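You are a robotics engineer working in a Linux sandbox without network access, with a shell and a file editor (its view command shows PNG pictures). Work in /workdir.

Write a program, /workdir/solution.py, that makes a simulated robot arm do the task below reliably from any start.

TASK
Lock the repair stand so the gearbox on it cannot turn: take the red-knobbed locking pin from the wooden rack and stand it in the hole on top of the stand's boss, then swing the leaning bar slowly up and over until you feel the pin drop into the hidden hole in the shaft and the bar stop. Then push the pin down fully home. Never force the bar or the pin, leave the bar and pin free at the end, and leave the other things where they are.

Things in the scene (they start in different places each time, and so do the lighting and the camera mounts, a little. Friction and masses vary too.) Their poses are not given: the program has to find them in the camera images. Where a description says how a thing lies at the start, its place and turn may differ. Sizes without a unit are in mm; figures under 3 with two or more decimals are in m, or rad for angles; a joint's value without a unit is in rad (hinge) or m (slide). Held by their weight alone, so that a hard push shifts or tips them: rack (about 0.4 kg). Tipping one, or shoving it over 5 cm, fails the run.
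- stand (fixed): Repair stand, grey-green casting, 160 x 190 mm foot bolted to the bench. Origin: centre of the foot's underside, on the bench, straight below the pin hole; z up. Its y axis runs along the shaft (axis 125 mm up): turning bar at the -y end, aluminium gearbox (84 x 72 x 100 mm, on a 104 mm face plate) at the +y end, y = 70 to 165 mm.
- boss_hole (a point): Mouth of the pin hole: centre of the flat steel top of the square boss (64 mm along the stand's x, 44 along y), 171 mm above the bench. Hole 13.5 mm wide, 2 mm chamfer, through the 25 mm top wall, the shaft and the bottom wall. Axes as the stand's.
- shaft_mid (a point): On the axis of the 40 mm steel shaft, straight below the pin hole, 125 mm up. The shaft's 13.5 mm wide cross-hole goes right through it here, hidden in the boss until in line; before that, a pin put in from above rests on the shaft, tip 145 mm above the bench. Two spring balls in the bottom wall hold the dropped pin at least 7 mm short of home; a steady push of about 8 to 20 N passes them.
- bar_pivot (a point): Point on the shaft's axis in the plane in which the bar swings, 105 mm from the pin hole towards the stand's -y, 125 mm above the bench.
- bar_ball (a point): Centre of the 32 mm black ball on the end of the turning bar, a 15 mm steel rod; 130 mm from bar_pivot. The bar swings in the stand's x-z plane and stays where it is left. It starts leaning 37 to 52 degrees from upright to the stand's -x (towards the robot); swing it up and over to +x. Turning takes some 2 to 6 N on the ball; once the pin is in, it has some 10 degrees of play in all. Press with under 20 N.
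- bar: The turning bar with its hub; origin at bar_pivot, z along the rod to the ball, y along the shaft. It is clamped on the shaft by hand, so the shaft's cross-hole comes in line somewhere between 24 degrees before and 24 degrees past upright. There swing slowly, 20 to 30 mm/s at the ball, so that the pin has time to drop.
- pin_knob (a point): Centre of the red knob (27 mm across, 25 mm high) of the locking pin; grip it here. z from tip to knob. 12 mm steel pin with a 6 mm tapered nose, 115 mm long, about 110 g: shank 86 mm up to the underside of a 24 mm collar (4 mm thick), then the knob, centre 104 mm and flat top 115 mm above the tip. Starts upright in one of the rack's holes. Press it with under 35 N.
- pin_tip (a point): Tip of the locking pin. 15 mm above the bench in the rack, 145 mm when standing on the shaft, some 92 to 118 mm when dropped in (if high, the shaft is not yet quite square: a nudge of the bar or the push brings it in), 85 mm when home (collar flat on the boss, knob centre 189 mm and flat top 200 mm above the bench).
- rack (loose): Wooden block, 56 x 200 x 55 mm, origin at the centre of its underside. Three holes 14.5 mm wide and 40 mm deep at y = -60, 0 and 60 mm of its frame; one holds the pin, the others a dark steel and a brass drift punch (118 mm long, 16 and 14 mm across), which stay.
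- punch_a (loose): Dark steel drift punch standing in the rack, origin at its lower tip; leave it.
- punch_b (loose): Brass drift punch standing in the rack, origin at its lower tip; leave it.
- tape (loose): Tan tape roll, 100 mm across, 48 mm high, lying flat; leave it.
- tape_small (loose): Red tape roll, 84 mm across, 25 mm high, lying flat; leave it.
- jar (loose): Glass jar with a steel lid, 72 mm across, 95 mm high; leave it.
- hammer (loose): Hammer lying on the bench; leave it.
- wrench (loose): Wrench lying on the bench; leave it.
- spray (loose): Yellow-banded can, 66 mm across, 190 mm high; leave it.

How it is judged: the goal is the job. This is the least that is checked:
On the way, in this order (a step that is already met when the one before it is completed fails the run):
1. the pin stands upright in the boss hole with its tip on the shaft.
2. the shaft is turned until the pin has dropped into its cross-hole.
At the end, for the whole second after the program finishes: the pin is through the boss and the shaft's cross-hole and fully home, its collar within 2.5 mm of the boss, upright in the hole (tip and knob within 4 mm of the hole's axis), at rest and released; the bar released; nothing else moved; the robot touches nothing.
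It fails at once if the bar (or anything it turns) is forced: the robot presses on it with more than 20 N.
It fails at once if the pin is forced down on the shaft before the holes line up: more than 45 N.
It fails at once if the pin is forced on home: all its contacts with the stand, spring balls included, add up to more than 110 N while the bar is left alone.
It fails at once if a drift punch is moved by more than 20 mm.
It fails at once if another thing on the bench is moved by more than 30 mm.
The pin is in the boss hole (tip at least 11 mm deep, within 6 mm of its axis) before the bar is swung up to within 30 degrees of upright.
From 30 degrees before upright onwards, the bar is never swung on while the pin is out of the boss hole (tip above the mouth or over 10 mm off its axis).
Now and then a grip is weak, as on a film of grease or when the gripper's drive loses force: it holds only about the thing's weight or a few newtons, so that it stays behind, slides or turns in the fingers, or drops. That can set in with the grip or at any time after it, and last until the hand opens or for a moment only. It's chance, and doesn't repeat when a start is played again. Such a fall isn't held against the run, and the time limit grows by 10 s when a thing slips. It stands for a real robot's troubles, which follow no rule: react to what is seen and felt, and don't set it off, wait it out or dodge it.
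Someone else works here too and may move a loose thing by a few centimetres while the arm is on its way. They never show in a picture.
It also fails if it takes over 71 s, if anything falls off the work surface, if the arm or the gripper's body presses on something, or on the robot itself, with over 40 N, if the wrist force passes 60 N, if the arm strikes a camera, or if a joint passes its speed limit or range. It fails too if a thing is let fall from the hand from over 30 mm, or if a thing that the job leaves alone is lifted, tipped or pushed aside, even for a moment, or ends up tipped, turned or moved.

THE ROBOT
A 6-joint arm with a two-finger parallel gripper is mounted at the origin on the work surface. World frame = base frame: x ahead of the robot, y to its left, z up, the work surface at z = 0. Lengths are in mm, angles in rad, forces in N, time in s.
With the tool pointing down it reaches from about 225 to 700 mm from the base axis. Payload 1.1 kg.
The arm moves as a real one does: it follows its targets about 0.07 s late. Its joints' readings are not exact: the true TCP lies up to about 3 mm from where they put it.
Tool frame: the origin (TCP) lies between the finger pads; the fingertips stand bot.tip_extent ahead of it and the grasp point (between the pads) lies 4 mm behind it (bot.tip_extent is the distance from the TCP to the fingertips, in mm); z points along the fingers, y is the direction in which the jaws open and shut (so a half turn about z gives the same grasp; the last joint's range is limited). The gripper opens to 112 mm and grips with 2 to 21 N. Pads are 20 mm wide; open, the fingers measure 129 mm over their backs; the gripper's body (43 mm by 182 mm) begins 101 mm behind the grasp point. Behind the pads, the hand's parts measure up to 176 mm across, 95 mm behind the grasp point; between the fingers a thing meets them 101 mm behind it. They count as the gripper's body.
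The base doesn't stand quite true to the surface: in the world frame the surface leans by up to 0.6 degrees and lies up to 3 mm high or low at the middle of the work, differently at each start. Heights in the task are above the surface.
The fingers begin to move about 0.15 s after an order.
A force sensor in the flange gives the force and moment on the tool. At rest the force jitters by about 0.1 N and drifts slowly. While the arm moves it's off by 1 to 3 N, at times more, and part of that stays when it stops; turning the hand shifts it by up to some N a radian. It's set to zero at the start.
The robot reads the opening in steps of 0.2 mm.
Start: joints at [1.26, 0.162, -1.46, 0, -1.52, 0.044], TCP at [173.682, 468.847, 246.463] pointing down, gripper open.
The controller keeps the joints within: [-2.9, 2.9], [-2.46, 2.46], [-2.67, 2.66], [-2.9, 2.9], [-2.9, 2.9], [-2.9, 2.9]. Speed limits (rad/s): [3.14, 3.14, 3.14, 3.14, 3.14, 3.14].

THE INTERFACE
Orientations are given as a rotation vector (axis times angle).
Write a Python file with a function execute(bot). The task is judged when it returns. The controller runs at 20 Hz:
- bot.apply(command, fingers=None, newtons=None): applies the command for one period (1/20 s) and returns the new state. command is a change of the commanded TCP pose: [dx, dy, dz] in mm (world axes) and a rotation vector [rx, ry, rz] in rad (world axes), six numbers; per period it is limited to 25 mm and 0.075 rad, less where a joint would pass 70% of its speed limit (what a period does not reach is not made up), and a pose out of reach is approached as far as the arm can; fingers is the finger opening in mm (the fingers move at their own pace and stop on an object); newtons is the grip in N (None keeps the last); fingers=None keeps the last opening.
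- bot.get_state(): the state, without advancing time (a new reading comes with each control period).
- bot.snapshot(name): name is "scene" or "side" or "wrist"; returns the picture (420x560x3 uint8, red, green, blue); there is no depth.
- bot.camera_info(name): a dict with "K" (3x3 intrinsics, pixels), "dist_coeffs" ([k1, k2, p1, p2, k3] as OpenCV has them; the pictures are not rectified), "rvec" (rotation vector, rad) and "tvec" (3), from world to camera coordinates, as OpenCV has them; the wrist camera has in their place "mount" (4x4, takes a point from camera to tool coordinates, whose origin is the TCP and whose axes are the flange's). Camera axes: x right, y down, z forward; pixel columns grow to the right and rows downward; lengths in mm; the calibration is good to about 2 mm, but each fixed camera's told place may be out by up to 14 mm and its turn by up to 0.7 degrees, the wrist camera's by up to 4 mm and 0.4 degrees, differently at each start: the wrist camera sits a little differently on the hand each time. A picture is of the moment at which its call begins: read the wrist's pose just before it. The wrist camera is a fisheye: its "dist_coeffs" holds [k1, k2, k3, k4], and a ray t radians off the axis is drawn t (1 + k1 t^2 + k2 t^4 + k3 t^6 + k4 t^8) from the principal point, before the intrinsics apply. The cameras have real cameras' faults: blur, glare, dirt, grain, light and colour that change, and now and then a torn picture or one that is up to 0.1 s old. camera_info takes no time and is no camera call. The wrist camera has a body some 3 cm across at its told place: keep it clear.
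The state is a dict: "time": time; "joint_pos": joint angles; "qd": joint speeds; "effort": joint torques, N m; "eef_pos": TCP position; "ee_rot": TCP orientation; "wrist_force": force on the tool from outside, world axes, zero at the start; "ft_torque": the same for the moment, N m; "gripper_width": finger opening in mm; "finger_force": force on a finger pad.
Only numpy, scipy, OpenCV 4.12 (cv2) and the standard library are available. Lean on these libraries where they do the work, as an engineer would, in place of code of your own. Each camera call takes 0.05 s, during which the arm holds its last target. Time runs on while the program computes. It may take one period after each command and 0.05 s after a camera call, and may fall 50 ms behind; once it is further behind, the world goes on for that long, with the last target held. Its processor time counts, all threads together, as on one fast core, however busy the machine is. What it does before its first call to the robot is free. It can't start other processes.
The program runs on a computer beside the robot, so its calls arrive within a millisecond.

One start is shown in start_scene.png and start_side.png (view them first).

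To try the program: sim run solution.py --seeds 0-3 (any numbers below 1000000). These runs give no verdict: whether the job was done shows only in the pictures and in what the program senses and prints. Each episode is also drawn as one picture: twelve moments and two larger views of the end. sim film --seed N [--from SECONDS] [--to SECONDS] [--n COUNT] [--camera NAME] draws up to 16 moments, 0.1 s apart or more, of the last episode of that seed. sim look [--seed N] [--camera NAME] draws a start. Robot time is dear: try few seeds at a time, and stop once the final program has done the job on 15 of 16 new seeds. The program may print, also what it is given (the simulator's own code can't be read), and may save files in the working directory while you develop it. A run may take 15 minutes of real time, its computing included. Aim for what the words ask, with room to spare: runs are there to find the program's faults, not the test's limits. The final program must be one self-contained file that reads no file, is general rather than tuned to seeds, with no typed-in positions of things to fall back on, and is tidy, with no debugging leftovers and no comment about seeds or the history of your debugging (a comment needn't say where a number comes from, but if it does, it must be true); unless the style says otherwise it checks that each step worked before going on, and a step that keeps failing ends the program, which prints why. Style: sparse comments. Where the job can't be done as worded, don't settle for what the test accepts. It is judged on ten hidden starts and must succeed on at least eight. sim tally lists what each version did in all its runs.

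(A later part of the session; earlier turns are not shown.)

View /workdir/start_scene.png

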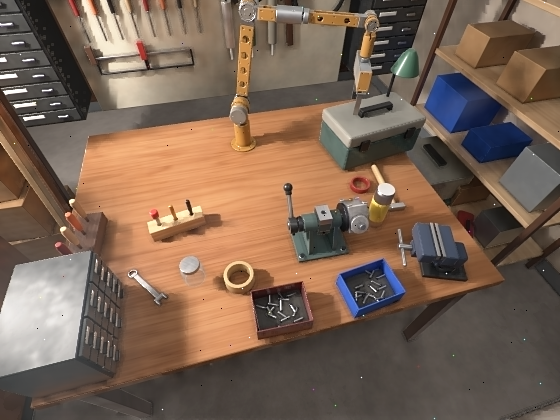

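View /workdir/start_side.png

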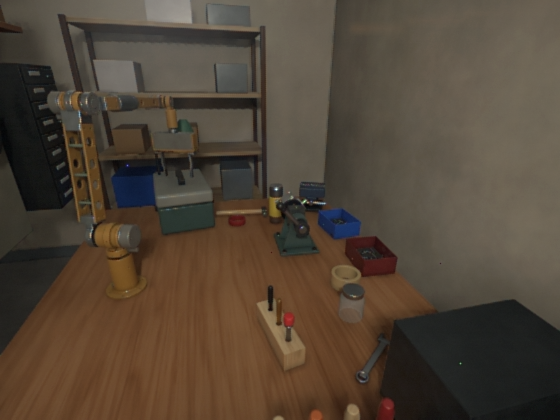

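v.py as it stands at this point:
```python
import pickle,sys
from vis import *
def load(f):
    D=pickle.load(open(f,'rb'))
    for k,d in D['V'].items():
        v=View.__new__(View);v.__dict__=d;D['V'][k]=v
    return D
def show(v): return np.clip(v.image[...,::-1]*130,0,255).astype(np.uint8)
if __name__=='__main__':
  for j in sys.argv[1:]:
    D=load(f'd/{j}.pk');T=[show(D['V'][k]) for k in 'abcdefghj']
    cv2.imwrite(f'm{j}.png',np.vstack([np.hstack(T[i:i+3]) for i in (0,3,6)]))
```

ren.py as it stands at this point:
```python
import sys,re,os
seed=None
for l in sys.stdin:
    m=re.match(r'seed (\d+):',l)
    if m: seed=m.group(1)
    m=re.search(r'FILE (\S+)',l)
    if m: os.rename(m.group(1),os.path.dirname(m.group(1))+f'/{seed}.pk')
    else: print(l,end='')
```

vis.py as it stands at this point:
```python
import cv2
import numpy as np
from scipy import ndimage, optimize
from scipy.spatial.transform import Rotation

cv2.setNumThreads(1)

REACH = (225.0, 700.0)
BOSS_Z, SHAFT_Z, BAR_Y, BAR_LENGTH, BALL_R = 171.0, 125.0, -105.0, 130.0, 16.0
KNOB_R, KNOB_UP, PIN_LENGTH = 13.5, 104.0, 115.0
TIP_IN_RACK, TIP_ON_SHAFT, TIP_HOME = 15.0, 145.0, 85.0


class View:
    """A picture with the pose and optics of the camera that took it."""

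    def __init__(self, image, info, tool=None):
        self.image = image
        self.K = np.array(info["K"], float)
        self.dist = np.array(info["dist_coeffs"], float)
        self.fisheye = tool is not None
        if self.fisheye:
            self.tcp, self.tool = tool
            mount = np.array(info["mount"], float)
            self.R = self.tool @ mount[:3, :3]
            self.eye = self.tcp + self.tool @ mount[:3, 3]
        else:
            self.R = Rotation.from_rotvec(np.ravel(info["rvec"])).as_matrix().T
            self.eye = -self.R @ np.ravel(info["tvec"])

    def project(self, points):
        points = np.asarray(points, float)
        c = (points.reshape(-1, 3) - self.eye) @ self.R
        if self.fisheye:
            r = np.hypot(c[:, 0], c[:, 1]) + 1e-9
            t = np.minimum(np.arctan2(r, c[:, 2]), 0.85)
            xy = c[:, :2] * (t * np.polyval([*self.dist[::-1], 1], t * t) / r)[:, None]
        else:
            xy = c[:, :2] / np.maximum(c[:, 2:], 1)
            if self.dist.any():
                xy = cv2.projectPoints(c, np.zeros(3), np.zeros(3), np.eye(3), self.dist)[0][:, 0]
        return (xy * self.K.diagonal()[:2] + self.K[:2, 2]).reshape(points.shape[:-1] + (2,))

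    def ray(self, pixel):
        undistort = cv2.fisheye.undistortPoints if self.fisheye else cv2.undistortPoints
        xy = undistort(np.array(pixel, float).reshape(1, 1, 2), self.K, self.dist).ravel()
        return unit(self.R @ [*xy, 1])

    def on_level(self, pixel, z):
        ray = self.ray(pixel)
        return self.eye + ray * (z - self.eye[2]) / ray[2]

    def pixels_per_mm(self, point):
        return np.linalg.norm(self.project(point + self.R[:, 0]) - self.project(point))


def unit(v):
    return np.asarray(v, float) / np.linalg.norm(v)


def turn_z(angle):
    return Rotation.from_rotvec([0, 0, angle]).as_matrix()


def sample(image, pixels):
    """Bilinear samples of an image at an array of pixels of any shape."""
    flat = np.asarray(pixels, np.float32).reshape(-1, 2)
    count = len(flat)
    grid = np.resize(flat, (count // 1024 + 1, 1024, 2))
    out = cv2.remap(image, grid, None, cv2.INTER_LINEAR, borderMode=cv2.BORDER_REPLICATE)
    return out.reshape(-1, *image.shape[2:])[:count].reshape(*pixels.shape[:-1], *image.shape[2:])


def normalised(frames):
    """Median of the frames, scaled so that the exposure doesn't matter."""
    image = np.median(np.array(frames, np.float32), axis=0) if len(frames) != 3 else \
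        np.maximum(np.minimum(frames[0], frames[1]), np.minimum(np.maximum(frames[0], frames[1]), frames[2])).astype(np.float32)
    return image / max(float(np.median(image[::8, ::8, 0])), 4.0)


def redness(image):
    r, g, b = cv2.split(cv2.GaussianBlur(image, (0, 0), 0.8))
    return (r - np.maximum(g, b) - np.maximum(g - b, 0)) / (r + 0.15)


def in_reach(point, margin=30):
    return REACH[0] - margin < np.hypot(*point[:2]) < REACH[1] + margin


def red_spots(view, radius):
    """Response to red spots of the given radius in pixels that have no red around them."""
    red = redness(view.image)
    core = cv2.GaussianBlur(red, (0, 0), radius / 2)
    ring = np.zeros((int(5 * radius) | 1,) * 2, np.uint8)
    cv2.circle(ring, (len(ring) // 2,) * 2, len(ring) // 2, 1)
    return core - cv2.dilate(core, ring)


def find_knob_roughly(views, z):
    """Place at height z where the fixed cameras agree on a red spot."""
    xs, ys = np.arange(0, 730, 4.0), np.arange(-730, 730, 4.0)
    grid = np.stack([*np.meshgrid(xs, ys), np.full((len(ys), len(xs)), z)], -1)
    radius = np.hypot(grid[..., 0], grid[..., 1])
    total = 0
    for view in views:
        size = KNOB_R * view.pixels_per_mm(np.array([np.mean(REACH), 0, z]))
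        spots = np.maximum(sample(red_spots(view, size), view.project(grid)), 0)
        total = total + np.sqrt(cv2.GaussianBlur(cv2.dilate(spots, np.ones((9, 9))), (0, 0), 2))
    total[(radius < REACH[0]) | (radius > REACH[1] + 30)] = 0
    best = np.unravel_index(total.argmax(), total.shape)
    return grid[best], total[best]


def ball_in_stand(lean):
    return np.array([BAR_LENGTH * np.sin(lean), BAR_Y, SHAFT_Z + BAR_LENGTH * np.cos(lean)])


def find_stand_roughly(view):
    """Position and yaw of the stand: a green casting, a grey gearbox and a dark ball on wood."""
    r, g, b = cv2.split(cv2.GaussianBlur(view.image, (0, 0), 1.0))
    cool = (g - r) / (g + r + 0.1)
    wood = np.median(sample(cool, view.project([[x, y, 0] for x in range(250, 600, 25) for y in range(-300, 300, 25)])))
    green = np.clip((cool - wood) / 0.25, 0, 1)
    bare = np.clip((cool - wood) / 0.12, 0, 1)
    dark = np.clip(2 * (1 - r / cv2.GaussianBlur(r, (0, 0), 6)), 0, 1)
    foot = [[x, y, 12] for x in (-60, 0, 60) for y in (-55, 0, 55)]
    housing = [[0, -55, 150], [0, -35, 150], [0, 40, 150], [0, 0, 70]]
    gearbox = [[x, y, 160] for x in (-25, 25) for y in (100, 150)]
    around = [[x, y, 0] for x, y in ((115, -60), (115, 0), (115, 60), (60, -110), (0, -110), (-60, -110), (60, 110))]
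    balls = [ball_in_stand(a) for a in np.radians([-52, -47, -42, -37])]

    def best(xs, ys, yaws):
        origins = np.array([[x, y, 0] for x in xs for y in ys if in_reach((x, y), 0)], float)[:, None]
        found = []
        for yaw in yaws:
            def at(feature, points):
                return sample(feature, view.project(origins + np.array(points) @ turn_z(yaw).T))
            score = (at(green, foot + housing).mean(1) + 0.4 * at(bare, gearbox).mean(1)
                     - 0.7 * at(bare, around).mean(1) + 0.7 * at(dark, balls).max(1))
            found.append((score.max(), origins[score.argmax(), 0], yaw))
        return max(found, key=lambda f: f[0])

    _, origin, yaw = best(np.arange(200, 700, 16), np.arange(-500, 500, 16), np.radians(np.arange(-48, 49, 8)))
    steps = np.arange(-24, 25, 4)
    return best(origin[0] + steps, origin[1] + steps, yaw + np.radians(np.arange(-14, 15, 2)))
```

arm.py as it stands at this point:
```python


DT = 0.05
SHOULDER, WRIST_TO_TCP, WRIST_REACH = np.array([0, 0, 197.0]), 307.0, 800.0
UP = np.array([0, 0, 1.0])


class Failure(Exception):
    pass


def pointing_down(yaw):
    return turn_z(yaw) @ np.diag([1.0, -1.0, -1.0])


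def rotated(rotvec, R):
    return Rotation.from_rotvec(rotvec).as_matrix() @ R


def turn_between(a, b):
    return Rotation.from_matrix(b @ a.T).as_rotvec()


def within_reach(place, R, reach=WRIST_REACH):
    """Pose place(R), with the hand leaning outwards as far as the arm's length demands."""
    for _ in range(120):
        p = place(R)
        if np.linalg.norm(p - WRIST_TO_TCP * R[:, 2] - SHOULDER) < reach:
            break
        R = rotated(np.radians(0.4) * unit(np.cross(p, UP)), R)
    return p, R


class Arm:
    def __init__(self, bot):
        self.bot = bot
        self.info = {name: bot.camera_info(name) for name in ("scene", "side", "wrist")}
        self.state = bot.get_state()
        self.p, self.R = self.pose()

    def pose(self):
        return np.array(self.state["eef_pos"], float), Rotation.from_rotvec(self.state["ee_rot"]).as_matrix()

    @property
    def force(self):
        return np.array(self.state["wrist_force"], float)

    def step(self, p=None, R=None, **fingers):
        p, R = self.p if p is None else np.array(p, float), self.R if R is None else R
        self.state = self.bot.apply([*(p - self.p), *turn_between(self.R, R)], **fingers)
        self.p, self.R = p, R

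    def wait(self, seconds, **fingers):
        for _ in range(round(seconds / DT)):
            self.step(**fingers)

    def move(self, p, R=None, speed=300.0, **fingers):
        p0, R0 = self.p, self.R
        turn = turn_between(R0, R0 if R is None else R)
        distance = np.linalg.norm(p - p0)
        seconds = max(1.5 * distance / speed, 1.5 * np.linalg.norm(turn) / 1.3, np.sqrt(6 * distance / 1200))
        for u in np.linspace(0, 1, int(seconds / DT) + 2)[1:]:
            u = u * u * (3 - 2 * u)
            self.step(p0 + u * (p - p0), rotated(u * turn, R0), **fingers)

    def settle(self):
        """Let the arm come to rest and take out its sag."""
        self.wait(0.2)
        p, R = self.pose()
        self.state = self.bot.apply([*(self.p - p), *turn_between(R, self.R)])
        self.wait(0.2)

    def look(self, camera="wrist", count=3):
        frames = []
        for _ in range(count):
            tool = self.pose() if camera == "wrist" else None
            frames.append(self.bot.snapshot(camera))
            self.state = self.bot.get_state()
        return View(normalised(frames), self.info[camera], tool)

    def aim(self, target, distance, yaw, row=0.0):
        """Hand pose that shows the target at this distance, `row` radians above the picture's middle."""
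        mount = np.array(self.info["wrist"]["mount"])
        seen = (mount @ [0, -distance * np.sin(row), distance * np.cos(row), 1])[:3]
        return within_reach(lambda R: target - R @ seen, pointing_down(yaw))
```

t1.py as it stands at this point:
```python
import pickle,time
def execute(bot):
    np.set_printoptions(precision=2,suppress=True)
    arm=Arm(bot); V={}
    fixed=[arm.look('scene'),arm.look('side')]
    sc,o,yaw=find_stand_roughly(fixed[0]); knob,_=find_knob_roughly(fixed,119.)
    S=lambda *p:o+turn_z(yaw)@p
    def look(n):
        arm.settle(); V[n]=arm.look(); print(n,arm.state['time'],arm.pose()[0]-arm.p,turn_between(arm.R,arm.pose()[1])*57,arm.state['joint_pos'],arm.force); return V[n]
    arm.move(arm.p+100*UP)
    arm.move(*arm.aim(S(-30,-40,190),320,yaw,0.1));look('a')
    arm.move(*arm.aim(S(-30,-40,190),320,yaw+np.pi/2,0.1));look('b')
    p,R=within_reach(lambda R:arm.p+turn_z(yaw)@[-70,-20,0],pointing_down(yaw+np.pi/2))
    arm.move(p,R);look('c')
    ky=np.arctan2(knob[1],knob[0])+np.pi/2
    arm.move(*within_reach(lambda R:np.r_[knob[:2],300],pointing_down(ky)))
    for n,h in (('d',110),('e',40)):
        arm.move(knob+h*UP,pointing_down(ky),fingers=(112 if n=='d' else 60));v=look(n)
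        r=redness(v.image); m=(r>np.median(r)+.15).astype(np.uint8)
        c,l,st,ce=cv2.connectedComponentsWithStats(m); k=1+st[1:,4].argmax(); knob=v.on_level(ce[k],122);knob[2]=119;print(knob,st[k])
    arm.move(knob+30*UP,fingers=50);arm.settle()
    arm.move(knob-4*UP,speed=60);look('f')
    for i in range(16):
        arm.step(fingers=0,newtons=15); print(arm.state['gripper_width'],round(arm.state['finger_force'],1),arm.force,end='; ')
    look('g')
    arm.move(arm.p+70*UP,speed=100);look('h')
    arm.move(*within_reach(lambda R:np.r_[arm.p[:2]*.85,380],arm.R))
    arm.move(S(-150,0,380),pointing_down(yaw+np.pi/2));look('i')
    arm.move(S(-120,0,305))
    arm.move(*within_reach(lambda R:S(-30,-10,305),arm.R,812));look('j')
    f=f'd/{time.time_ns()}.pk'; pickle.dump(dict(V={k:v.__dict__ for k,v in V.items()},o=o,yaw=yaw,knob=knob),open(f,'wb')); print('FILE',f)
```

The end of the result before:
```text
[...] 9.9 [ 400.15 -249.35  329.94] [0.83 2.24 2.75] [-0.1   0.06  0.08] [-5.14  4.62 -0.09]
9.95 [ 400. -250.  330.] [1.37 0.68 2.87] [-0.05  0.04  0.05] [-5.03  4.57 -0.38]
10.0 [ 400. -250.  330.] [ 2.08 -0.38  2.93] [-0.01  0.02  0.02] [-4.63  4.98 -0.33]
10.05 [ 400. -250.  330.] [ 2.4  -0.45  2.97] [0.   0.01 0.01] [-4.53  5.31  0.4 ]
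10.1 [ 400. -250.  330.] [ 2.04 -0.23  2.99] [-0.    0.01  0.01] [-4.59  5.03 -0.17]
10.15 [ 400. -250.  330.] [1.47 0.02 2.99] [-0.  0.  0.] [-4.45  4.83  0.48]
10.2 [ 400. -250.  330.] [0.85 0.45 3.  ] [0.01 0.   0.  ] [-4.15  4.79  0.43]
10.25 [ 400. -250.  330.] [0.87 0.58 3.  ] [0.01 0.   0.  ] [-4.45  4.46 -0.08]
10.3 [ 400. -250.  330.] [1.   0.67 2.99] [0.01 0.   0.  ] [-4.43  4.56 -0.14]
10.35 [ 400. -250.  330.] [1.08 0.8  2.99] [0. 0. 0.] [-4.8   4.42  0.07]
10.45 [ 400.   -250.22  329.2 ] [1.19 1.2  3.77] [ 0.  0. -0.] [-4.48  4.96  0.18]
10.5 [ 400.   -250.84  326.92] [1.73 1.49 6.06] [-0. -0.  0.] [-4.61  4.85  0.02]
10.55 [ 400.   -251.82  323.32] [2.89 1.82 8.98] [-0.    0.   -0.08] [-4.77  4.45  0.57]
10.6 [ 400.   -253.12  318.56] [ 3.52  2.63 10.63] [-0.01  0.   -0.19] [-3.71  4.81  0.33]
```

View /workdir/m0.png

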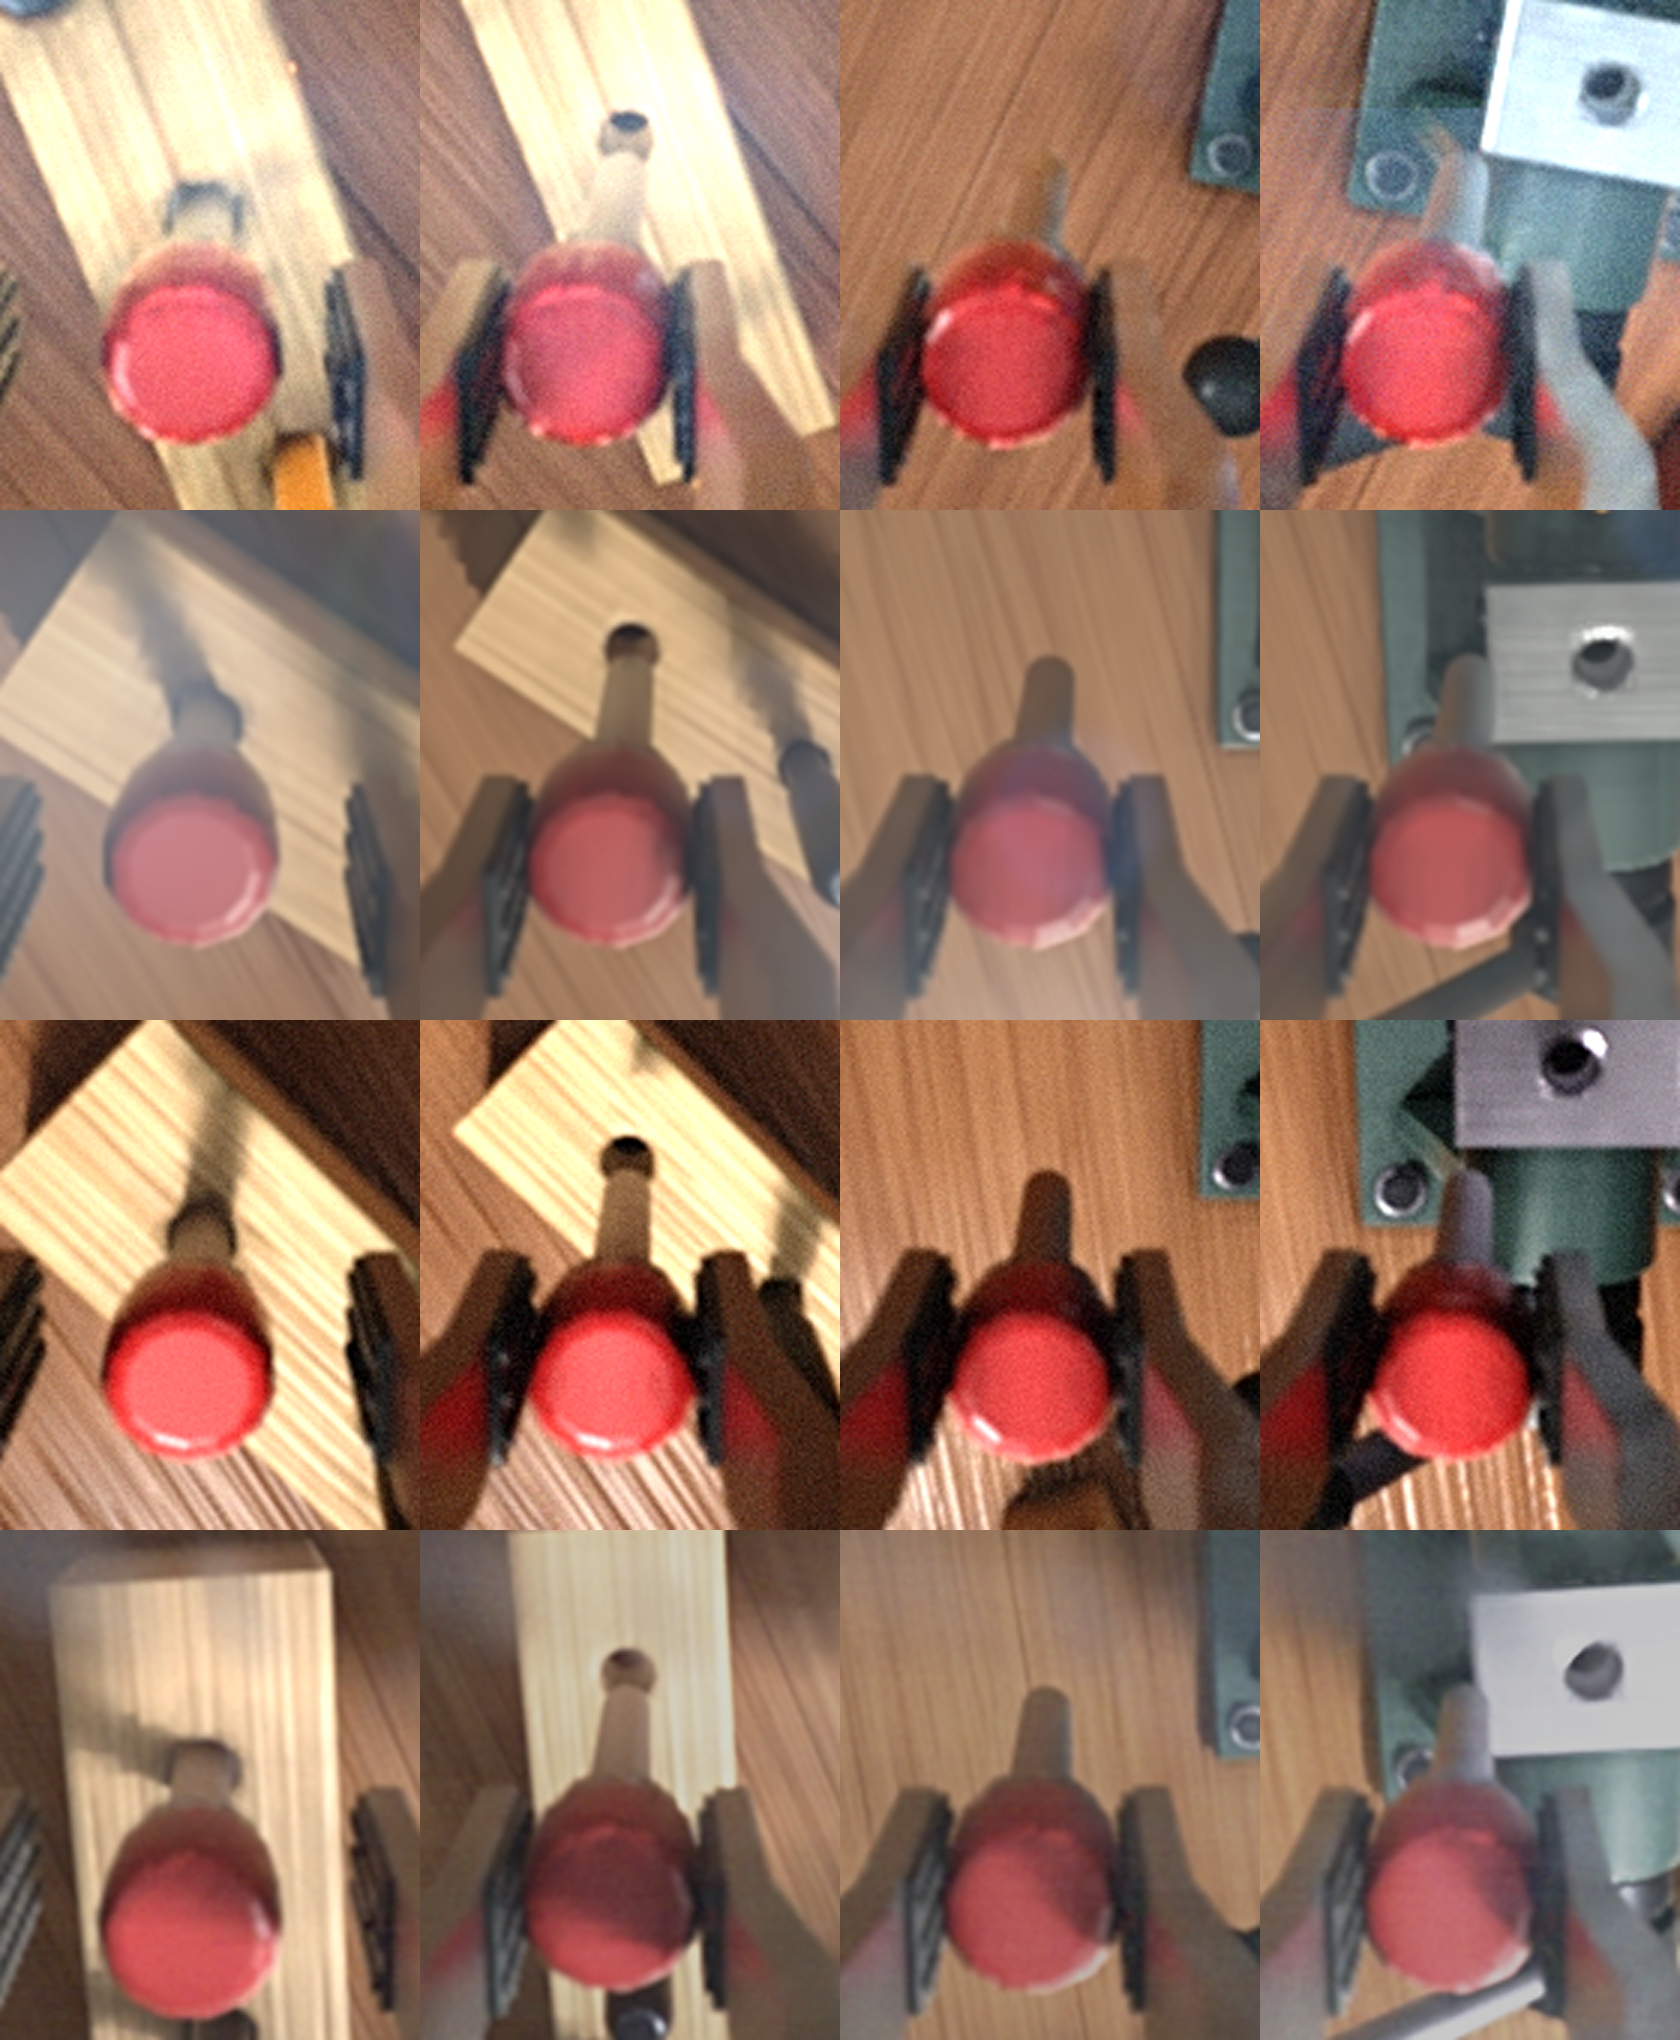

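```bash
cd /workdir; cat > fine.py <<'E'


def edge_offsets(image, pixels, normals, span):
    """Signed distance along each normal to the steepest fall of the image, and that fall's size."""
    steps = np.arange(-span - 1, span + 1.01, 0.5)
    profile = sample(image, pixels[:, None] + steps[:, None] * normals[:, None])
    fall = profile[:, :-4] - profile[:, 4:]
    weight = np.clip(fall - 0.7 * fall.max(1, keepdims=True), 0, None) + 1e-9
    weight *= np.abs(steps[2:-2] - steps[2:-2][fall.argmax(1), None]) <= 1.5
    return (weight * steps[2:-2]).sum(1) / weight.sum(1), fall.max(1)


def fit_outline(view, image, outline, guess, spans=(5, 2.5)):
    """Fit outline(parameters) -> (points, outward directions) to edges; also gives the share that fits."""
    for span in spans:
        points, outward = outline(guess)
        pixels = view.project(points)
        normals = view.project(points + outward) - pixels
        normals /= np.linalg.norm(normals, axis=1, keepdims=True)
        offsets, fall = edge_offsets(image, pixels, normals, span)
        edges = pixels + offsets[:, None] * normals
        weight = np.clip(fall / max(np.median(fall), 1e-6), 0, 1)

        def misses(x):
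            return ((view.project(outline(x)[0]) - edges) * normals).sum(1)

        guess = optimize.least_squares(lambda x: weight * misses(x), guess, loss="cauchy", f_scale=0.6,
                                       max_nfev=12).x
    return guess, np.mean((np.abs(misses(guess)) < 1.2) & (weight > 0.3))


def circle(count=36):
    angles = np.linspace(0, 2 * np.pi, count, endpoint=False)
    return np.stack([np.cos(angles), np.sin(angles), 0 * angles], 1)


BOSS_CORNERS = np.array([[32, 22, 0], [-32, 22, 0], [-32, -22, 0], [32, -22, 0]], float)


def find_boss(view, hole, yaw, search=45):
    """Centre and yaw of the boss's top, or None."""
    light = cv2.GaussianBlur(np.log(view.image[..., 2] + view.image[..., 0] + 0.15), (0, 0), 0.7)
    steps = np.arange(-search - 42, search + 43, 1.5)
    x, y = np.meshgrid(steps, steps)
    plane = hole + np.stack([x, y, 0 * x], -1) @ turn_z(yaw).T
    top = sample(light, view.project(plane))
    u, v = np.meshgrid(np.arange(-42, 43, 1.5), np.arange(-42, 43, 1.5))
    best = (-1,)
    for turn in np.radians(np.arange(-15, 16, 3)):
        a, b = np.abs(u * np.cos(turn) + v * np.sin(turn)), np.abs(v * np.cos(turn) - u * np.sin(turn))
        template = ((a < 32) & (b < 22) & (np.hypot(u, v) > 7)).astype(np.float32)
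        match = cv2.matchTemplate(top, template, cv2.TM_CCOEFF_NORMED)
        _, score, _, (col, row) = cv2.minMaxLoc(match)
        if score > best[0]:
            best = score, plane[row + len(u) // 2, col + len(u) // 2], yaw + turn
    along = np.linspace(0.08, 0.92, 14)[:, None, None]
    rim = (BOSS_CORNERS * (1 - along) + np.roll(BOSS_CORNERS, -1, 0) * along).reshape(-1, 3)
    outward = np.tile([[0, 1, 0], [-1, 0, 0], [0, -1, 0], [1, 0, 0]], (len(along), 1))

    def outline(x):
        return x[:3] + rim @ turn_z(x[3]).T, outward @ turn_z(x[3]).T

    x, share = fit_outline(view, light, outline, [*best[1], best[2]], (4, 2))
    dbg('boss',best[0],share,x)
    return (x[:3], x[3]) if best[0] > 0.35 and share > 0.55 else None


def find_ball(view, guess, search=40):
    """Pixel of the black ball's centre, or None."""
    dark = -cv2.GaussianBlur(np.log(view.image[..., 0] + 0.15), (0, 0), 0.8)
    across = np.linalg.svd((guess - view.eye)[None])[2]
    rim = circle() @ np.roll(across, -1, 0)
    steps = np.arange(-search, search + 1, 1.5)
    centres = guess + np.stack(np.meshgrid(steps, steps), -1).reshape(-1, 2) @ across[1:]
    inside, outside = (view.project(guess + rim * r) - view.project(guess) for r in (BALL_R - 2.5, BALL_R + 2.5))
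    pixels = view.project(centres)[:, None]
    score = np.clip(sample(dark, pixels + inside) - sample(dark, pixels + outside), -0.3, 0.3).mean(1)
    x, share = fit_outline(view, dark, lambda x: (x[:3] + BALL_R * rim, rim), centres[score.argmax()], (4, 2))
    dbg('ball',score.max(),share,x)
    return view.project(x) if score.max() > 0.12 and share > 0.5 else None


def find_knob(view, guess, axis=UP, search=60):
    """Centre of the knob from the far half of its top rim (roughly placed in depth), or None."""
    top = guess + RIM_UP * axis
    scale = view.pixels_per_mm(top)
    red = redness(view.image)
    across = np.linalg.svd(axis[None])[2][1:]
    rim = circle(48)[:, :2] @ across
    rim = rim[rim @ unit(view.eye - top) < 0.12]
    steps = np.arange(-search, search + 1, 1.5)
    centres = top + np.stack(np.meshgrid(steps, steps), -1).reshape(-1, 2) @ across
    pixels = view.project(centres)[:, None]
    inside, outside = (view.project(top + rim * r) - view.project(top) for r in (KNOB_R - 3.5, KNOB_R + 3))
    score = np.clip(sample(red, pixels + inside) - sample(red, pixels + outside), -0.3, 0.3).mean(1)
    x, share = fit_outline(view, red, lambda x: (x + KNOB_R * rim, rim), centres[score.argmax()], (3 * scale, 3))
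    dbg('knob',score.max(),share,x- RIM_UP * axis)
    return x if score.max() > 0.1 and share > 0.4 else None
E
cat > t.py <<'E'
exec(open('vis.py').read()); UP=np.array([0,0,1.]); RIM_UP=9
np.set_printoptions(precision=2,suppress=True,linewidth=200)
def dbg(*a): print('    ',*[np.round(x,2) if not isinstance(x,str) else x for x in a])
exec(open('fine.py').read())
from v import load,show
import time
T=[]
for j in (1,2,5,6):
    D=load(f'd/{j}.pk');V=D['V'];o,yaw=D['o'],D['yaw'];print(j,o,yaw,D['knob'])
    t=time.process_time()
    for k in 'abcj': find_boss(V[k],o+171*UP,yaw)
    print(time.process_time()-t)
    for k in 'abc': find_ball(V[k],o+turn_z(yaw)@ball_in_stand(-.78))
    for k in 'defg': x=find_knob(V[k],D['knob']); print('          at128',V[k].on_level(V[k].project(x),128))
    for k in 'ghij':
        v=V[k];x=find_knob(v,v.tcp+4*UP,search=10);print('          tool',(v.on_level(v.project(x),v.tcp[2]+13)-v.tcp)@v.tool,(x-v.tcp)@v.tool)
    print(time.process_time()-t)
E
python3 t.py
```

```text
1 [676. 176.   0.] 0.45378560551852565 [ 509.08 -405.91  119.  ]
     boss 0.89 0.98 [682.64 184.79 173.9    0.27]
     boss 0.87 0.86 [681.21 181.35 173.8    0.26]
     boss 0.83 0.75 [680.03 179.42 176.72   0.26]
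     boss 0.83 0.93 [680.81 181.68 173.66   0.27]
0.03877937499999995
     ball 0.29 0.94 [622.9   56.27 204.84]
     ball 0.3 0.92 [626.39  52.14 203.62]
     ball 0.29 0.86 [629.9   53.54 204.86]
     knob 0.3 1.0 [ 507.69 -406.77  107.96]
          at128 [ 509.99 -404.88  128.  ]
     knob 0.3 1.0 [ 508.06 -407.15  110.35]
          at128 [ 510.18 -404.96  128.  ]
     knob 0.3 0.97 [ 508.94 -406.15  114.23]
          at128 [ 510.46 -404.59  128.  ]
     knob 0.3 0.97 [ 501.63 -407.83  105.  ]
          at128 [ 506.46 -403.44  128.  ]
     knob 0.3 0.86 [ 502.64 -406.72  107.72]
          tool [  0.57  -3.68 -13.  ] [-4.69 -4.55 -1.53]
     knob 0.3 0.86 [ 503.05 -407.2   179.28]
          tool [  0.33  -3.51 -13.01] [-4.56 -4.3  -2.38]
     knob 0.3 0.93 [538.24 106.15 376.43]
          tool [  1.15  -3.32 -12.99] [-2.26 -3.87 -5.49]
     knob 0.3 0.82 [651.03 149.18 301.07]
          tool [  0.42  -3.14 -12.99] [-3.15 -3.7  -5.22]
0.16176738699999993
2 [608. 184.   0.] -0.2792526803190927 [ 517.4  -300.76  119.  ]
     boss 0.85 0.73 [606.3  173.6  167.91  -0.25]
     boss 0.83 0.75 [609.05 172.5  173.19  -0.25]
     boss 0.74 0.71 [608.31 172.42 174.44  -0.25]
     boss 0.82 0.66 [608.86 173.41 173.1   -0.26]
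0.04216741800000001
     ball 0.19 0.67 [485.53  93.61 202.65]
     ball 0.26 0.83 [488.97  88.93 200.61]
     ball 0.26 0.86 [492.26  88.62 200.58]
     knob 0.19 1.0 [ 515.64 -303.04  104.56]
          at128 [ 518.03 -299.34  128.  ]
     knob 0.3 1.0 [ 514.28 -305.87   99.48]
          at128 [ 518.24 -300.01  128.  ]
     knob 0.25 0.93 [ 513.7  -306.36  100.97]
          at128 [ 518.36 -299.6   128.  ]
     knob 0.24 0.86 [ 513.46 -307.37   98.7 ]
          at128 [ 518.72 -299.75  128.  ]
     knob 0.25 0.82 [ 513.92 -306.62  100.29]
          tool [  1.46   0.49 -13.  ] [-6.86 -0.39  5.37]
     knob 0.29 0.93 [ 513.4  -307.23  169.3 ]
          tool [  1.42   0.29 -13.  ] [-7.84 -0.71  7.42]
     knob 0.28 0.83 [460.51 216.46 360.98]
          tool [  1.11   0.25 -13.  ] [-9.35 -0.88  9.96]
     knob 0.3 0.79 [574.48 182.56 296.45]
          tool [  1.56   0.9  -13.  ] [-4.02  0.34 -0.67]
0.16934177500000014
5 [564.  32.   0.] -0.13962634015954636 [ 385.5  -228.42  119.  ]
     boss 0.75 0.75 [566.06  42.75 175.17  -0.14]
     boss 0.79 0.84 [562.44  48.47 171.96  -0.13]
     boss 0.82 0.75 [558.71  47.74 177.53  -0.14]
     boss 0.73 0.95 [563.13  48.89 168.64  -0.14]
0.034305038999999926
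     ball 0.29 0.97 [467.4  -51.99 208.57]
     ball 0.29 0.86 [466.41 -49.4  209.76]
     ball 0.28 0.83 [470.54 -49.   210.61]
     knob 0.3 1.0 [ 382.29 -233.25   94.04]
          at128 [ 385.46 -228.6   128.  ]
     knob 0.3 1.0 [ 381.61 -233.45   99.92]
          at128 [ 385.82 -228.06  128.  ]
     knob 0.3 1.0 [ 381.74 -233.29  103.48]
          at128 [ 386.16 -227.69  128.  ]
     knob 0.3 0.9 [ 381.35 -233.56  102.68]
          at128 [ 385.96 -227.64  128.  ]
     knob 0.3 0.93 [ 381.31 -233.62  102.59]
          tool [  0.84   0.7  -13.  ] [-6.49 -0.05  3.04]
     knob 0.3 0.9 [ 382.02 -234.52  172.51]
          tool [  0.65   0.65 -13.  ] [-7.17 -0.15  4.05]
     knob 0.3 1.0 [414.11  44.   364.67]
          tool [  0.46   0.65 -13.  ] [-8.33 -0.24  6.12]
     knob 0.3 0.79 [531.53  18.6  288.31]
          tool [  0.41   0.77 -13.  ] [-8.96 -0.17  7.36]
0.13204236199999997
6 [696.   4.   0.] -0.13962634015954636 [ 623.17 -287.38  119.  ]
     boss 0.91 0.84 [696.18  -3.82 174.28  -0.07]
     boss 0.83 0.96 [696.26  -0.9  180.57  -0.08]
     boss 0.88 0.98 [695.22  -1.64 178.51  -0.09]
     boss 0.79 0.89 [696.91  -0.42 178.84  -0.07]
0.03820090399999998
     ball 0.21 0.5 [ 554.82 -114.78  213.49]
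     ball 0.26 0.86 [ 584.05 -104.02  195.77]
     ball 0.25 0.86 [ 587.22 -103.99  194.91]
     knob 0.3 1.0 [ 621.42 -290.12  105.73]
          at128 [ 623.61 -286.54  128.  ]
     knob 0.3 1.0 [ 621.53 -290.62  108.34]
          at128 [ 623.44 -287.19  128.  ]
     knob 0.3 0.89 [ 620.57 -293.02  110.22]
          at128 [ 622.74 -289.1   128.  ]
     knob 0.3 0.9 [ 620.01 -294.94  107.28]
          at128 [ 622.78 -290.03  128.  ]
     knob 0.3 0.86 [ 619.99 -294.95  107.21]
          tool [ -2.36   0.38 -13.  ] [-8.28 -0.22 -0.62]
     knob 0.3 0.86 [ 621.76 -292.19  180.74]
          tool [ -1.58   0.53 -13.  ] [-5.89  0.1  -3.89]
     knob 0.3 0.9 [546.31  13.93 371.99]
          tool [ -1.65   0.27 -13.  ] [-7.2  -0.31 -1.29]
     knob 0.3 0.83 [666.17   1.46 310.71]
          tool [ -1.62   1.63 -13.01] [ -0.56   1.72 -15.26]
0.14546745799999994
```

```bash
cd /workdir; python3 - <<'E'
s=open('fine.py').read()
s=s.replace('"""Centre of the knob from the far half of its top rim (roughly placed in depth), or None."""','"""Pixel of the centre of the knob\'s top rim, fitted to the part that is seen in outline, or None."""')
s=s.replace("(x + KNOB_R * rim, rim)","(x + RIM_R * rim, rim)").replace("(KNOB_R - 3.5, KNOB_R + 3)","(RIM_R - 3, RIM_R + 3)")
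s=s.replace("    return x if score.max() > 0.1 and","    return view.project(x) if score.max() > 0.1 and")
open('fine.py','w').write(s)
s=open('vis.py').read()
s=s.replace("TIP_IN_RACK,","RIM_R, RIM_UP = 12.5, 9.5\nUP = np.array([0, 0, 1.0])\nTIP_IN_RACK,",1)
open('vis.py','w').write(s)
s=open('arm.py').read()
s=s.replace("UP = np.array([0, 0, 1.0])\n","")
a=s.index("    def settle");b=s.index("    def look")
s=s[:a]+'''    def settle(self, seconds=0.5):
        """Wait for the joints to creep onto their targets."""
        self.wait(0.25)
        for _ in range(round(seconds / DT)):
            if np.linalg.norm(self.pose()[0] - self.p) < 0.7:
                break
            self.step()

    def synchronise(self):
        """Take out any offset between the controller's target and the one kept here."""
        self.wait(0.3)
        p, R = self.pose()
        self.state = self.bot.apply([*(self.p - p), *turn_between(R, self.R)])

    def tare(self):
        readings = []
        for _ in range(4):
            self.step()
            readings.append(self.force)
        return np.mean(readings, axis=0)

'''+s[b:]
s=s.replace('''        frames = []
        for _ in range(count):
            tool = self.pose() if camera == "wrist" else None
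''','''        frames = []
        for i in range(count):
            if i == count // 2:
                tool = self.pose() if camera == "wrist" else None
''')
open('arm.py','w').write(s)
E
cat > task.py <<'E'


class Stand:
    def __init__(self, origin, yaw, lean=np.radians(-45)):
        self.origin, self.yaw, self.lean = np.array(origin, float), yaw, lean
        self.axes = turn_z(yaw)

    def at(self, *point):
        return self.origin + self.axes @ point

    def ball(self, lean):
        return self.at(*ball_in_stand(lean))


def survey_stand(arm, rough):
    """Stand pose and bar lean; two turns of the hand also tell where the wrist camera really sits."""
    sightings = []
    for turn, shifts in ((0.25, (0, 40, -40)), (np.pi / 2, (0, -40, 40))):
        for shift in shifts:
            arm.move(*arm.aim(rough.at(-55 + shift, -55, 200), 310, rough.yaw + turn, 0.1))
            arm.settle()
            view = arm.look()
            boss = find_boss(view, rough.at(0, 0, BOSS_Z), rough.yaw)
            if boss is None:
                continue
            rough = Stand(view.on_level(view.project(boss[0]), BOSS_Z) - BOSS_Z * UP, boss[1])
            ball = find_ball(view, rough.ball(rough.lean), 30)
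            if ball is not None:
                sightings.append((view, view.project(boss[0]), boss[1], ball))
                break
        else:
            raise Failure("the wrist camera can't make out the boss and the ball")

    def misses(x):
        stand, out = Stand(x[:3], x[3]), [x[2] / 3, *(x[5:] / 2.5)]
        for view, hole, yaw, ball in sightings:
            seen = view.project(np.array([stand.at(0, 0, BOSS_Z), stand.ball(x[4])]) - view.tool @ x[5:])
            out += [*((seen - [hole, ball]).ravel() / 0.8), (yaw - x[3]) / 0.008]
        return out

    fit = optimize.least_squares(misses, [*rough.origin, rough.yaw, rough.lean, 0, 0, 0], loss="soft_l1")
    dbg('stand',fit.x[:3],np.degrees(fit.x[3:5]),fit.x[5:],fit.fun)
    mount = np.array(arm.info["wrist"]["mount"], float)
    mount[:3, 3] += fit.x[5:]
    arm.info["wrist"] = dict(arm.info["wrist"], mount=mount)
    return Stand(fit.x[:3], fit.x[3], fit.x[4])


def grip_upright_pin(arm, knob):
    """Grip the standing pin; gives its tip and axis in tool coordinates, or None."""
    R = pointing_down(np.arctan2(knob[1], knob[0]) + np.pi / 2)
    camera = R @ np.array(arm.info["wrist"]["mount"])[:3, 3] * [1, 1, 0]
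    for _ in range(4):
        arm.travel(knob - camera + 65 * UP, R, fingers=70)
        arm.settle()
        above = arm.look()
        pixel = find_knob(above, knob, search=70)
        if pixel is None:
            return None
        knob = above.on_level(pixel, knob[2] + RIM_UP) - RIM_UP * UP
        arm.move(knob + 35 * UP, fingers=GRIP_OPENING)
        arm.settle()
        beside = arm.look()
        second = find_knob(beside, knob)
        if second is None:
            continue

        def misses(x):
            rim = x + RIM_UP * UP
            return [*(above.project(rim) - pixel), *(beside.project(rim) - second), (x[2] - knob[2]) / 4]

        fit = optimize.least_squares(misses, knob)
        dbg('tri',fit.x,fit.fun)
        if np.abs(fit.fun).max() < 3:
            knob = fit.x
            break
        knob = beside.on_level(second, knob[2] + RIM_UP) - RIM_UP * UP
    else:
        return None
    arm.move(knob * [1, 1, 0] + arm.p[2] * UP)
    zero = arm.tare()
    if arm.feel(-UP, 35 + GRASP_BACK + arm.p[2] - 35 - knob[2], 50, 5, zero):
        arm.move(arm.p + 40 * UP)
        return None
    arm.settle()
    view = arm.look()
    pixel = find_knob(view, knob, search=40)
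    if pixel is None or np.linalg.norm(view.on_level(pixel, knob[2] + RIM_UP)[:2] - view.tcp[:2]) > 6:
        arm.move(arm.p + 60 * UP)
        return None
    arm.wait(0.55, fingers=0, newtons=GRIP_FORCE)
    p, R = arm.pose()
    return Hold(R.T @ (knob - p), R.T @ UP)


GRIP_OPENING, GRIP_FORCE, GRASP_BACK = 50.0, 18.0, 4.0


class Hold:
    """Knob centre and pin axis in tool coordinates."""

    def __init__(self, knob, axis):
        self.knob, self.axis = knob, axis

    @property
    def tip(self):
        return self.knob - KNOB_UP * self.axis

    def measure(self, view):
        axis = view.tool @ self.axis
        knob = view.tcp + view.tool @ self.knob
        pixel = find_knob(view, knob, axis, 12)
        if pixel is None:
            return None
        ray = view.ray(pixel)
        rim = view.eye + ray * ((knob + RIM_UP * axis - view.eye) @ axis) / (ray @ axis)
        return view.tool.T @ (rim - RIM_UP * axis - view.tcp)


def holding(arm):
    return 20 < arm.state["gripper_width"] < 32


def stand_pin_in_boss(arm, stand, hold):
    arm.move(arm.p + 60 * UP, speed=100)
    arm.settle(0)
    first = hold.measure(arm.look())
    dbg('hold',hold.knob,first,arm.state['gripper_width'])
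    if not holding(arm): raise Failure('lost at lift')
    R = pointing_down(stand.yaw + np.pi / 2)
    tip = R @ hold.tip
    arm.travel(stand.at(-150, 10, 275) - tip, R)
    arm.move(stand.at(-110, 0, BOSS_Z + 25) - tip)
    arm.move(*within_reach(lambda R: stand.at(0, -55, BOSS_Z + 20) - R @ hold.tip, R, FULL_REACH), speed=200)
    arm.settle()
    view = arm.look()
    if not holding(arm): raise Failure('lost on the way')
    knob = hold.measure(view)
    hold.knob = knob
    boss = find_boss(view, stand.at(0, 0, BOSS_Z), stand.yaw, 12)
    hole = view.on_level(view.project(boss[0]), stand.origin[2] + BOSS_Z)
    dbg('hole',knob,hole-stand.at(0,0,BOSS_Z))
    for offset in ((0, 0), (0, 4), (0, -4), (4, 0), (-4, 0), (0, 8), (0, -8)):
        arm.move(*within_reach(lambda R: hole + stand.axes @ [*offset, 9] - R @ hold.tip, R, FULL_REACH), speed=150)
        arm.settle()
        zero = arm.tare()
        mark('insert')
        touched = arm.feel(-UP, 9 + 26 + 9, 18, 4, zero, give=0.25)
        p, Rn = arm.pose()
        depth = hole - p - Rn @ hold.tip
        dbg('depth',depth,touched,arm.force-zero)
        mark('')
        if depth[2] > 17:
            break
        arm.move(arm.p + (max(depth[2], 0) + 6) * UP, speed=60)
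    else:
        raise Failure("no hole")
    arm.move(arm.p + 0.5 * UP)
    arm.wait(0.45, fingers=50)
    arm.move(*within_reach(lambda R: arm.p + 35 * UP, arm.R), speed=120)
    stand.origin[:2] = hole[:2]


FULL_REACH = 814.0
CAGE = 60.0


def swing_pose(stand, lean, side=1):
    R = rotated(np.clip(0.7 * lean, -0.5, 0.3) * stand.axes[:, 1], pointing_down(stand.yaw + np.pi / 2))
    return within_reach(lambda R: stand.ball(lean) + R @ [0, side * (CAGE / 2 - BALL_R), 2], R)


def swing(arm, stand):
    p, R = swing_pose(stand, stand.lean, 0)
    arm.move(*within_reach(lambda R: stand.at(-70, -70, 300), arm.R), fingers=CAGE)
    arm.move(p - 55 * R[:, 2], R)
    arm.settle()
    view = arm.look(); keep('cage',view)
    b=find_ball(view,stand.ball(stand.lean),12)
    dbg('ballerr',None if b is None else (view.on_level(b,stand.ball(stand.lean)[2])-stand.ball(stand.lean))@stand.axes)
    zero = arm.tare()
    if arm.feel(R[:, 2], 55, 80, 6, zero): raise Failure('hit ball')
    lean = stand.lean - 0.05
    arm.move(*swing_pose(stand, lean))
    zero = arm.tare()
    history = []
    mark('swing')
    while lean < np.radians(36):
        lean += (35 if lean < np.radians(-34) else 21) * DT / BAR_LENGTH
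        arm.step(*swing_pose(stand, lean))
        f = -(arm.force - zero) @ stand.axes
        along, out = f[0] * np.cos(lean) - f[2] * np.sin(lean), f[0] * np.sin(lean) + f[2] * np.cos(lean)
        history.append(along)
        trace(np.degrees(lean),along,out,f[1],*((arm.pose()[0]-arm.p)@stand.axes))
        if np.linalg.norm(f) > 13 or (lean > np.radians(-30) and along > np.median(history[-16:]) + 4):
            break
    for i in range(6):
        arm.step(*swing_pose(stand, lean - min(i+1,3)*2/BAR_LENGTH))
        f = -(arm.force - zero) @ stand.axes
        along, out = f[0] * np.cos(lean) - f[2] * np.sin(lean), f[0] * np.sin(lean) + f[2] * np.cos(lean)
        trace(np.degrees(lean),along,out,f[1],*((arm.pose()[0]-arm.p)@stand.axes))
    mark('')
    dbg('stop',np.degrees(lean))
    arm.move(*swing_pose(stand, lean, 0))
    arm.move(*within_reach(lambda R: arm.p - 45 * arm.R[:, 2], arm.R))
    stand.lean = lean


def press(arm, stand):
    R = pointing_down(stand.yaw + np.pi / 2)
    arm.move(*within_reach(lambda R: stand.at(0, 0, 290), R), fingers=50)
    arm.settle()
    view=arm.look(); keep('pin',view)
    px=find_knob(view,stand.at(0,0,215),search=25)
    zs=np.arange(190,270); e=np.linalg.norm(view.project([stand.at(0,0,z) for z in zs])-px,axis=1)
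    top=zs[e.argmin()]+1.5
    dbg('top',top,e.min())
    arm.move(*within_reach(lambda R: stand.at(0, 0, top+8+12), R),fingers=0)
    arm.wait(.3)
    zero = arm.tare()
    mark('press')
    arm.feel(-UP, 60, 12, 26, zero)
    mark('')
    dbg('pressed',arm.pose()[0]-stand.origin-8*UP)
    arm.move(arm.p+10*UP); arm.wait(.4,fingers=42)
    arm.move(arm.p-20*UP)
    zero=arm.tare()
    mark('boss')
    arm.feel(-UP,35,15,5,zero)
    mark('')
    dbg('boss',arm.pose()[0]-stand.origin-8*UP)
    arm.move(*within_reach(lambda R: arm.p + 100 * UP, R))
    keep('end',arm.look())


def run(arm):
    fixed = [arm.look("scene"), arm.look("side")]
    _, origin, yaw = find_stand_roughly(fixed[0])
    knob, _ = find_knob_roughly(fixed, TIP_IN_RACK + KNOB_UP)
    arm.move(arm.p + 80 * UP)
    arm.synchronise()
    stand = survey_stand(arm, Stand(origin, yaw))
    hold = grip_upright_pin(arm, knob)
    if hold is None: raise Failure('no grip')
    stand_pin_in_boss(arm, stand, hold)
    swing(arm, stand)
    press(arm, stand)
E
cat >> arm.py <<'E'

    def travel(self, p, R, **fingers):
        """Go to p over the top of things."""
        level = max(p[2], self.p[2])
        if np.linalg.norm((p - self.p)[:2]) > 120:
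            level = max(level, 300)
            if self.p[2] < level - 20:
                self.move(*within_reach(lambda R: np.r_[self.p[:2], level], self.R), **fingers)
            self.move(*within_reach(lambda R: np.r_[p[:2], level], R), **fingers)
        self.move(p, R, **fingers)

    def feel(self, direction, distance, speed, limit, zero, give=0.0):
        """Advance until the force against the motion passes the limit; True if it did."""
        for _ in range(int(np.ceil(distance / (speed * DT)))):
            force = self.force - zero
            against = -force @ direction
            trace(*self.pose()[0],self.p[2],*force)
            if against > limit:
                return True
            sideways = force + against * direction
            sideways *= max(0.0, 1 - 0.8 / (np.linalg.norm(sideways) + 1e-9))
            stride = min(speed * DT, distance)
            distance -= stride
            self.step(self.p + stride * direction + np.clip(give * sideways, -0.6, 0.6))
        return False
E
cat > dev.py <<'E'

import pickle,time,traceback
LOG={'V':{},'T':[]}; MARK=['']; ARM=[]
def dbg(*a): print('  %.1f'%ARM[0].state['time'],*[np.round(x,2) if not isinstance(x,str) and x is not None else x for x in a])
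def mark(m): MARK[0]=m
def trace(*a):
    if MARK[0]: LOG['T'].append((MARK[0],ARM[0].state['time'],*a))
def keep(n,v): pass
_look=Arm.look
def look(self,*a,**k):
    v=_look(self,*a,**k); LOG['V']['%.1f'%self.state['time']]=dict(v.__dict__,image=v.image.astype(np.float16)); return v
Arm.look=look
def execute(bot):
    np.set_printoptions(precision=2,suppress=True,linewidth=200)
    arm=Arm(bot); ARM.append(arm)
    try: run(arm)
    except Exception: print(traceback.format_exc()[-400:])
    f=f'd/{time.time_ns()}.pk'; pickle.dump(LOG,open(f,'wb')); print('FILE',f)
E
cat > tr.py <<'E'
import pickle,sys
D=pickle.load(open(f'd/{sys.argv[1]}.pk','rb'))
for i,r in enumerate(D['T']):
    if r[0] in sys.argv[2:]: print(r[0],*['%7.2f'%x for x in r[1:]])
E
cat vis.py fine.py arm.py task.py dev.py > p4.py; sim run p4.py --seeds 0-2 | python3 ren.py
```

```text
seed 0: ran (26.27 s, 0.07 s of it while the program computed)
  peaks (forces smoothed over 0.04 s; joint_speed as a share of its limit): {'wrist_N': 5.58, 'joint_speed': 0.43}
  printed:
      5.1 boss 0.9 0.75 [633.12  55.56 166.2   -0.3 ]
      5.1 ball 0.28 0.83 [504.17 -21.37 197.41]
      7.6 boss 0.8 0.75 [633.33  51.6  179.93  -0.29]
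      7.6 ball 0.25 0.89 [506.07 -25.83 195.92]
      7.6 stand [634.59  53.8    2.07] [-16.76 -48.31] [2.14 0.08 1.34] [ 0.69  0.86  0.03  0.54  0.95 -0.44 -0.68  0.33 -0.4  -0.67 -0.29  0.49  0.16 -0.  ]
      11.4 knob 0.3 1.0 [ 473.68 -312.36  120.27]
      13.0 knob 0.3 1.0 [ 474.65 -311.79  119.88]
      13.0 tri [ 473.95 -312.4   117.62] [ 0.29 -0.06 -0.28  0.07 -0.35]
      15.0 knob 0.3 0.96 [ 475.19 -311.32  120.64]
      16.8 knob 0.3 0.93 [ 474.4  -313.3   177.42]
      16.8 hold [-0.15 -0.07 -5.12] [-0.3   0.65 -5.12] 26.24
      22.6 knob 0.3 1.0 [619.97   2.94 295.98]
      22.6 boss 0.8 0.98 [634.68  53.7  173.12  -0.29]
      22.6 hole [ 0.07  0.82 -5.12] [ 0.09 -0.1   0.  ]
     return _wrapit(obj, method, *args, **kwds)
        result = getattr(arr, method)(*args, **kwds)
    numpy._core._exceptions._UFuncOutputCastingError: Cannot cast ufunc 'multiply' output from dtype('float64') to dtype('bool') with casting rule 'same_kind'
    
seed 1: ran (28.62 s, 0.12 s of it while the program computed)
  peaks (forces smoothed over 0.04 s; joint_speed as a share of its limit): {'wrist_N': 5.87, 'joint_speed': 0.4}
  printed:
      5.3 boss 0.85 0.96 [681.55 184.22 176.07   0.27]
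      5.3 ball 0.28 0.94 [624.    57.76 207.02]
      7.5 boss 0.86 0.98 [681.12 181.27 171.89   0.26]
      7.5 ball 0.3 1.0 [626.73  51.82 204.58]
      7.5 stand [684.25 183.33  -0.74] [ 15.17 -40.76] [ 0.93  3.15 -0.51] [-0.25  0.37  1.26 -0.2   0.04  0.09  0.13  0.02  0.21  0.11 -0.27 -0.07  0.06 -0.06]
      12.2 knob 0.3 1.0 [ 512.96 -406.34  123.28]
      13.4 knob 0.3 1.0 [ 515.01 -404.37  125.61]
      13.4 tri [ 512.93 -406.25  118.08] [ 0.05 -0.08 -0.05  0.09 -0.23]
      15.4 knob 0.3 1.0 [ 515.85 -403.56  125.92]
      17.3 knob 0.3 1.0 [ 511.58 -407.15  177.15]
      17.3 hold [-1.11  0.26 -4.28] [-1.92 -0.21 -4.29] 26.49
      23.4 knob 0.3 0.93 [697.8  131.89 296.28]
      23.4 boss 0.9 0.93 [684.65 183.42 171.48   0.27]
      23.4 hole [-1.46  0.21 -4.29] [0.38 0.01 0.  ]
     return _wrapit(obj, method, *args, **kwds)
        result = getattr(arr, method)(*args, **kwds)
    numpy._core._exceptions._UFuncOutputCastingError: Cannot cast ufunc 'multiply' output from dtype('float64') to dtype('bool') with casting rule 'same_kind'
    
seed 2: ran (27.41 s, 0.06 s of it while the program computed)
  peaks (forces smoothed over 0.04 s; joint_speed as a share of its limit): {'wrist_N': 5.65, 'joint_speed': 0.43}
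  printed:
      4.6 boss 0.87 0.75 [606.87 172.87 177.02  -0.25]
      4.6 ball 0.26 0.81 [487.78  93.42 205.01]
      7.1 boss 0.82 0.75 [609.16 172.2  174.53  -0.25]
      7.1 ball 0.26 0.83 [490.5   89.84 200.9 ]
      7.1 stand [609.4  174.28  -0.31] [-14.54 -45.73] [ 1.93 -0.9  -0.22] [-0.1   0.77 -0.36 -0.09 -0.07 -0.17  0.12  0.04 -0.05 -0.13 -0.   -0.02 -0.03  0.13]
      10.8 knob 0.3 1.0 [ 517.59 -299.11  112.49]
      12.3 knob 0.3 1.0 [ 517.86 -298.47  115.75]
      12.3 tri [ 517.77 -298.69  115.73] [-0.06 -0.39  0.05  0.39 -0.82]
      14.3 knob 0.3 1.0 [ 517.93 -298.15  115.87]
      16.1 knob 0.3 1.0 [ 515.87 -299.67  172.23]
      16.1 hold [ 0.92  0.06 -5.2 ] [ 0.96 -0.67 -5.2 ] 26.49
      22.4 knob 0.28 0.93 [594.02 119.8  290.77]
      22.4 boss 0.7 0.95 [608.84 174.7  168.47  -0.25]
      22.4 hole [ 0.8 -0.5 -5.2] [-0.48  0.53  0.  ]
     return _wrapit(obj, method, *args, **kwds)
        result = getattr(arr, method)(*args, **kwds)
    numpy._core._exceptions._UFuncOutputCastingError: Cannot cast ufunc 'multiply' output from dtype('float64') to dtype('bool') with casting rule 'same_kind'
    
seed 0 drawn, picture: /workdir/pics/film_26_0.png
seed 1 drawn, picture: /workdir/pics/film_26_1.png
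seed 2 drawn, picture: /workdir/pics/film_26_2.png
3 run
```

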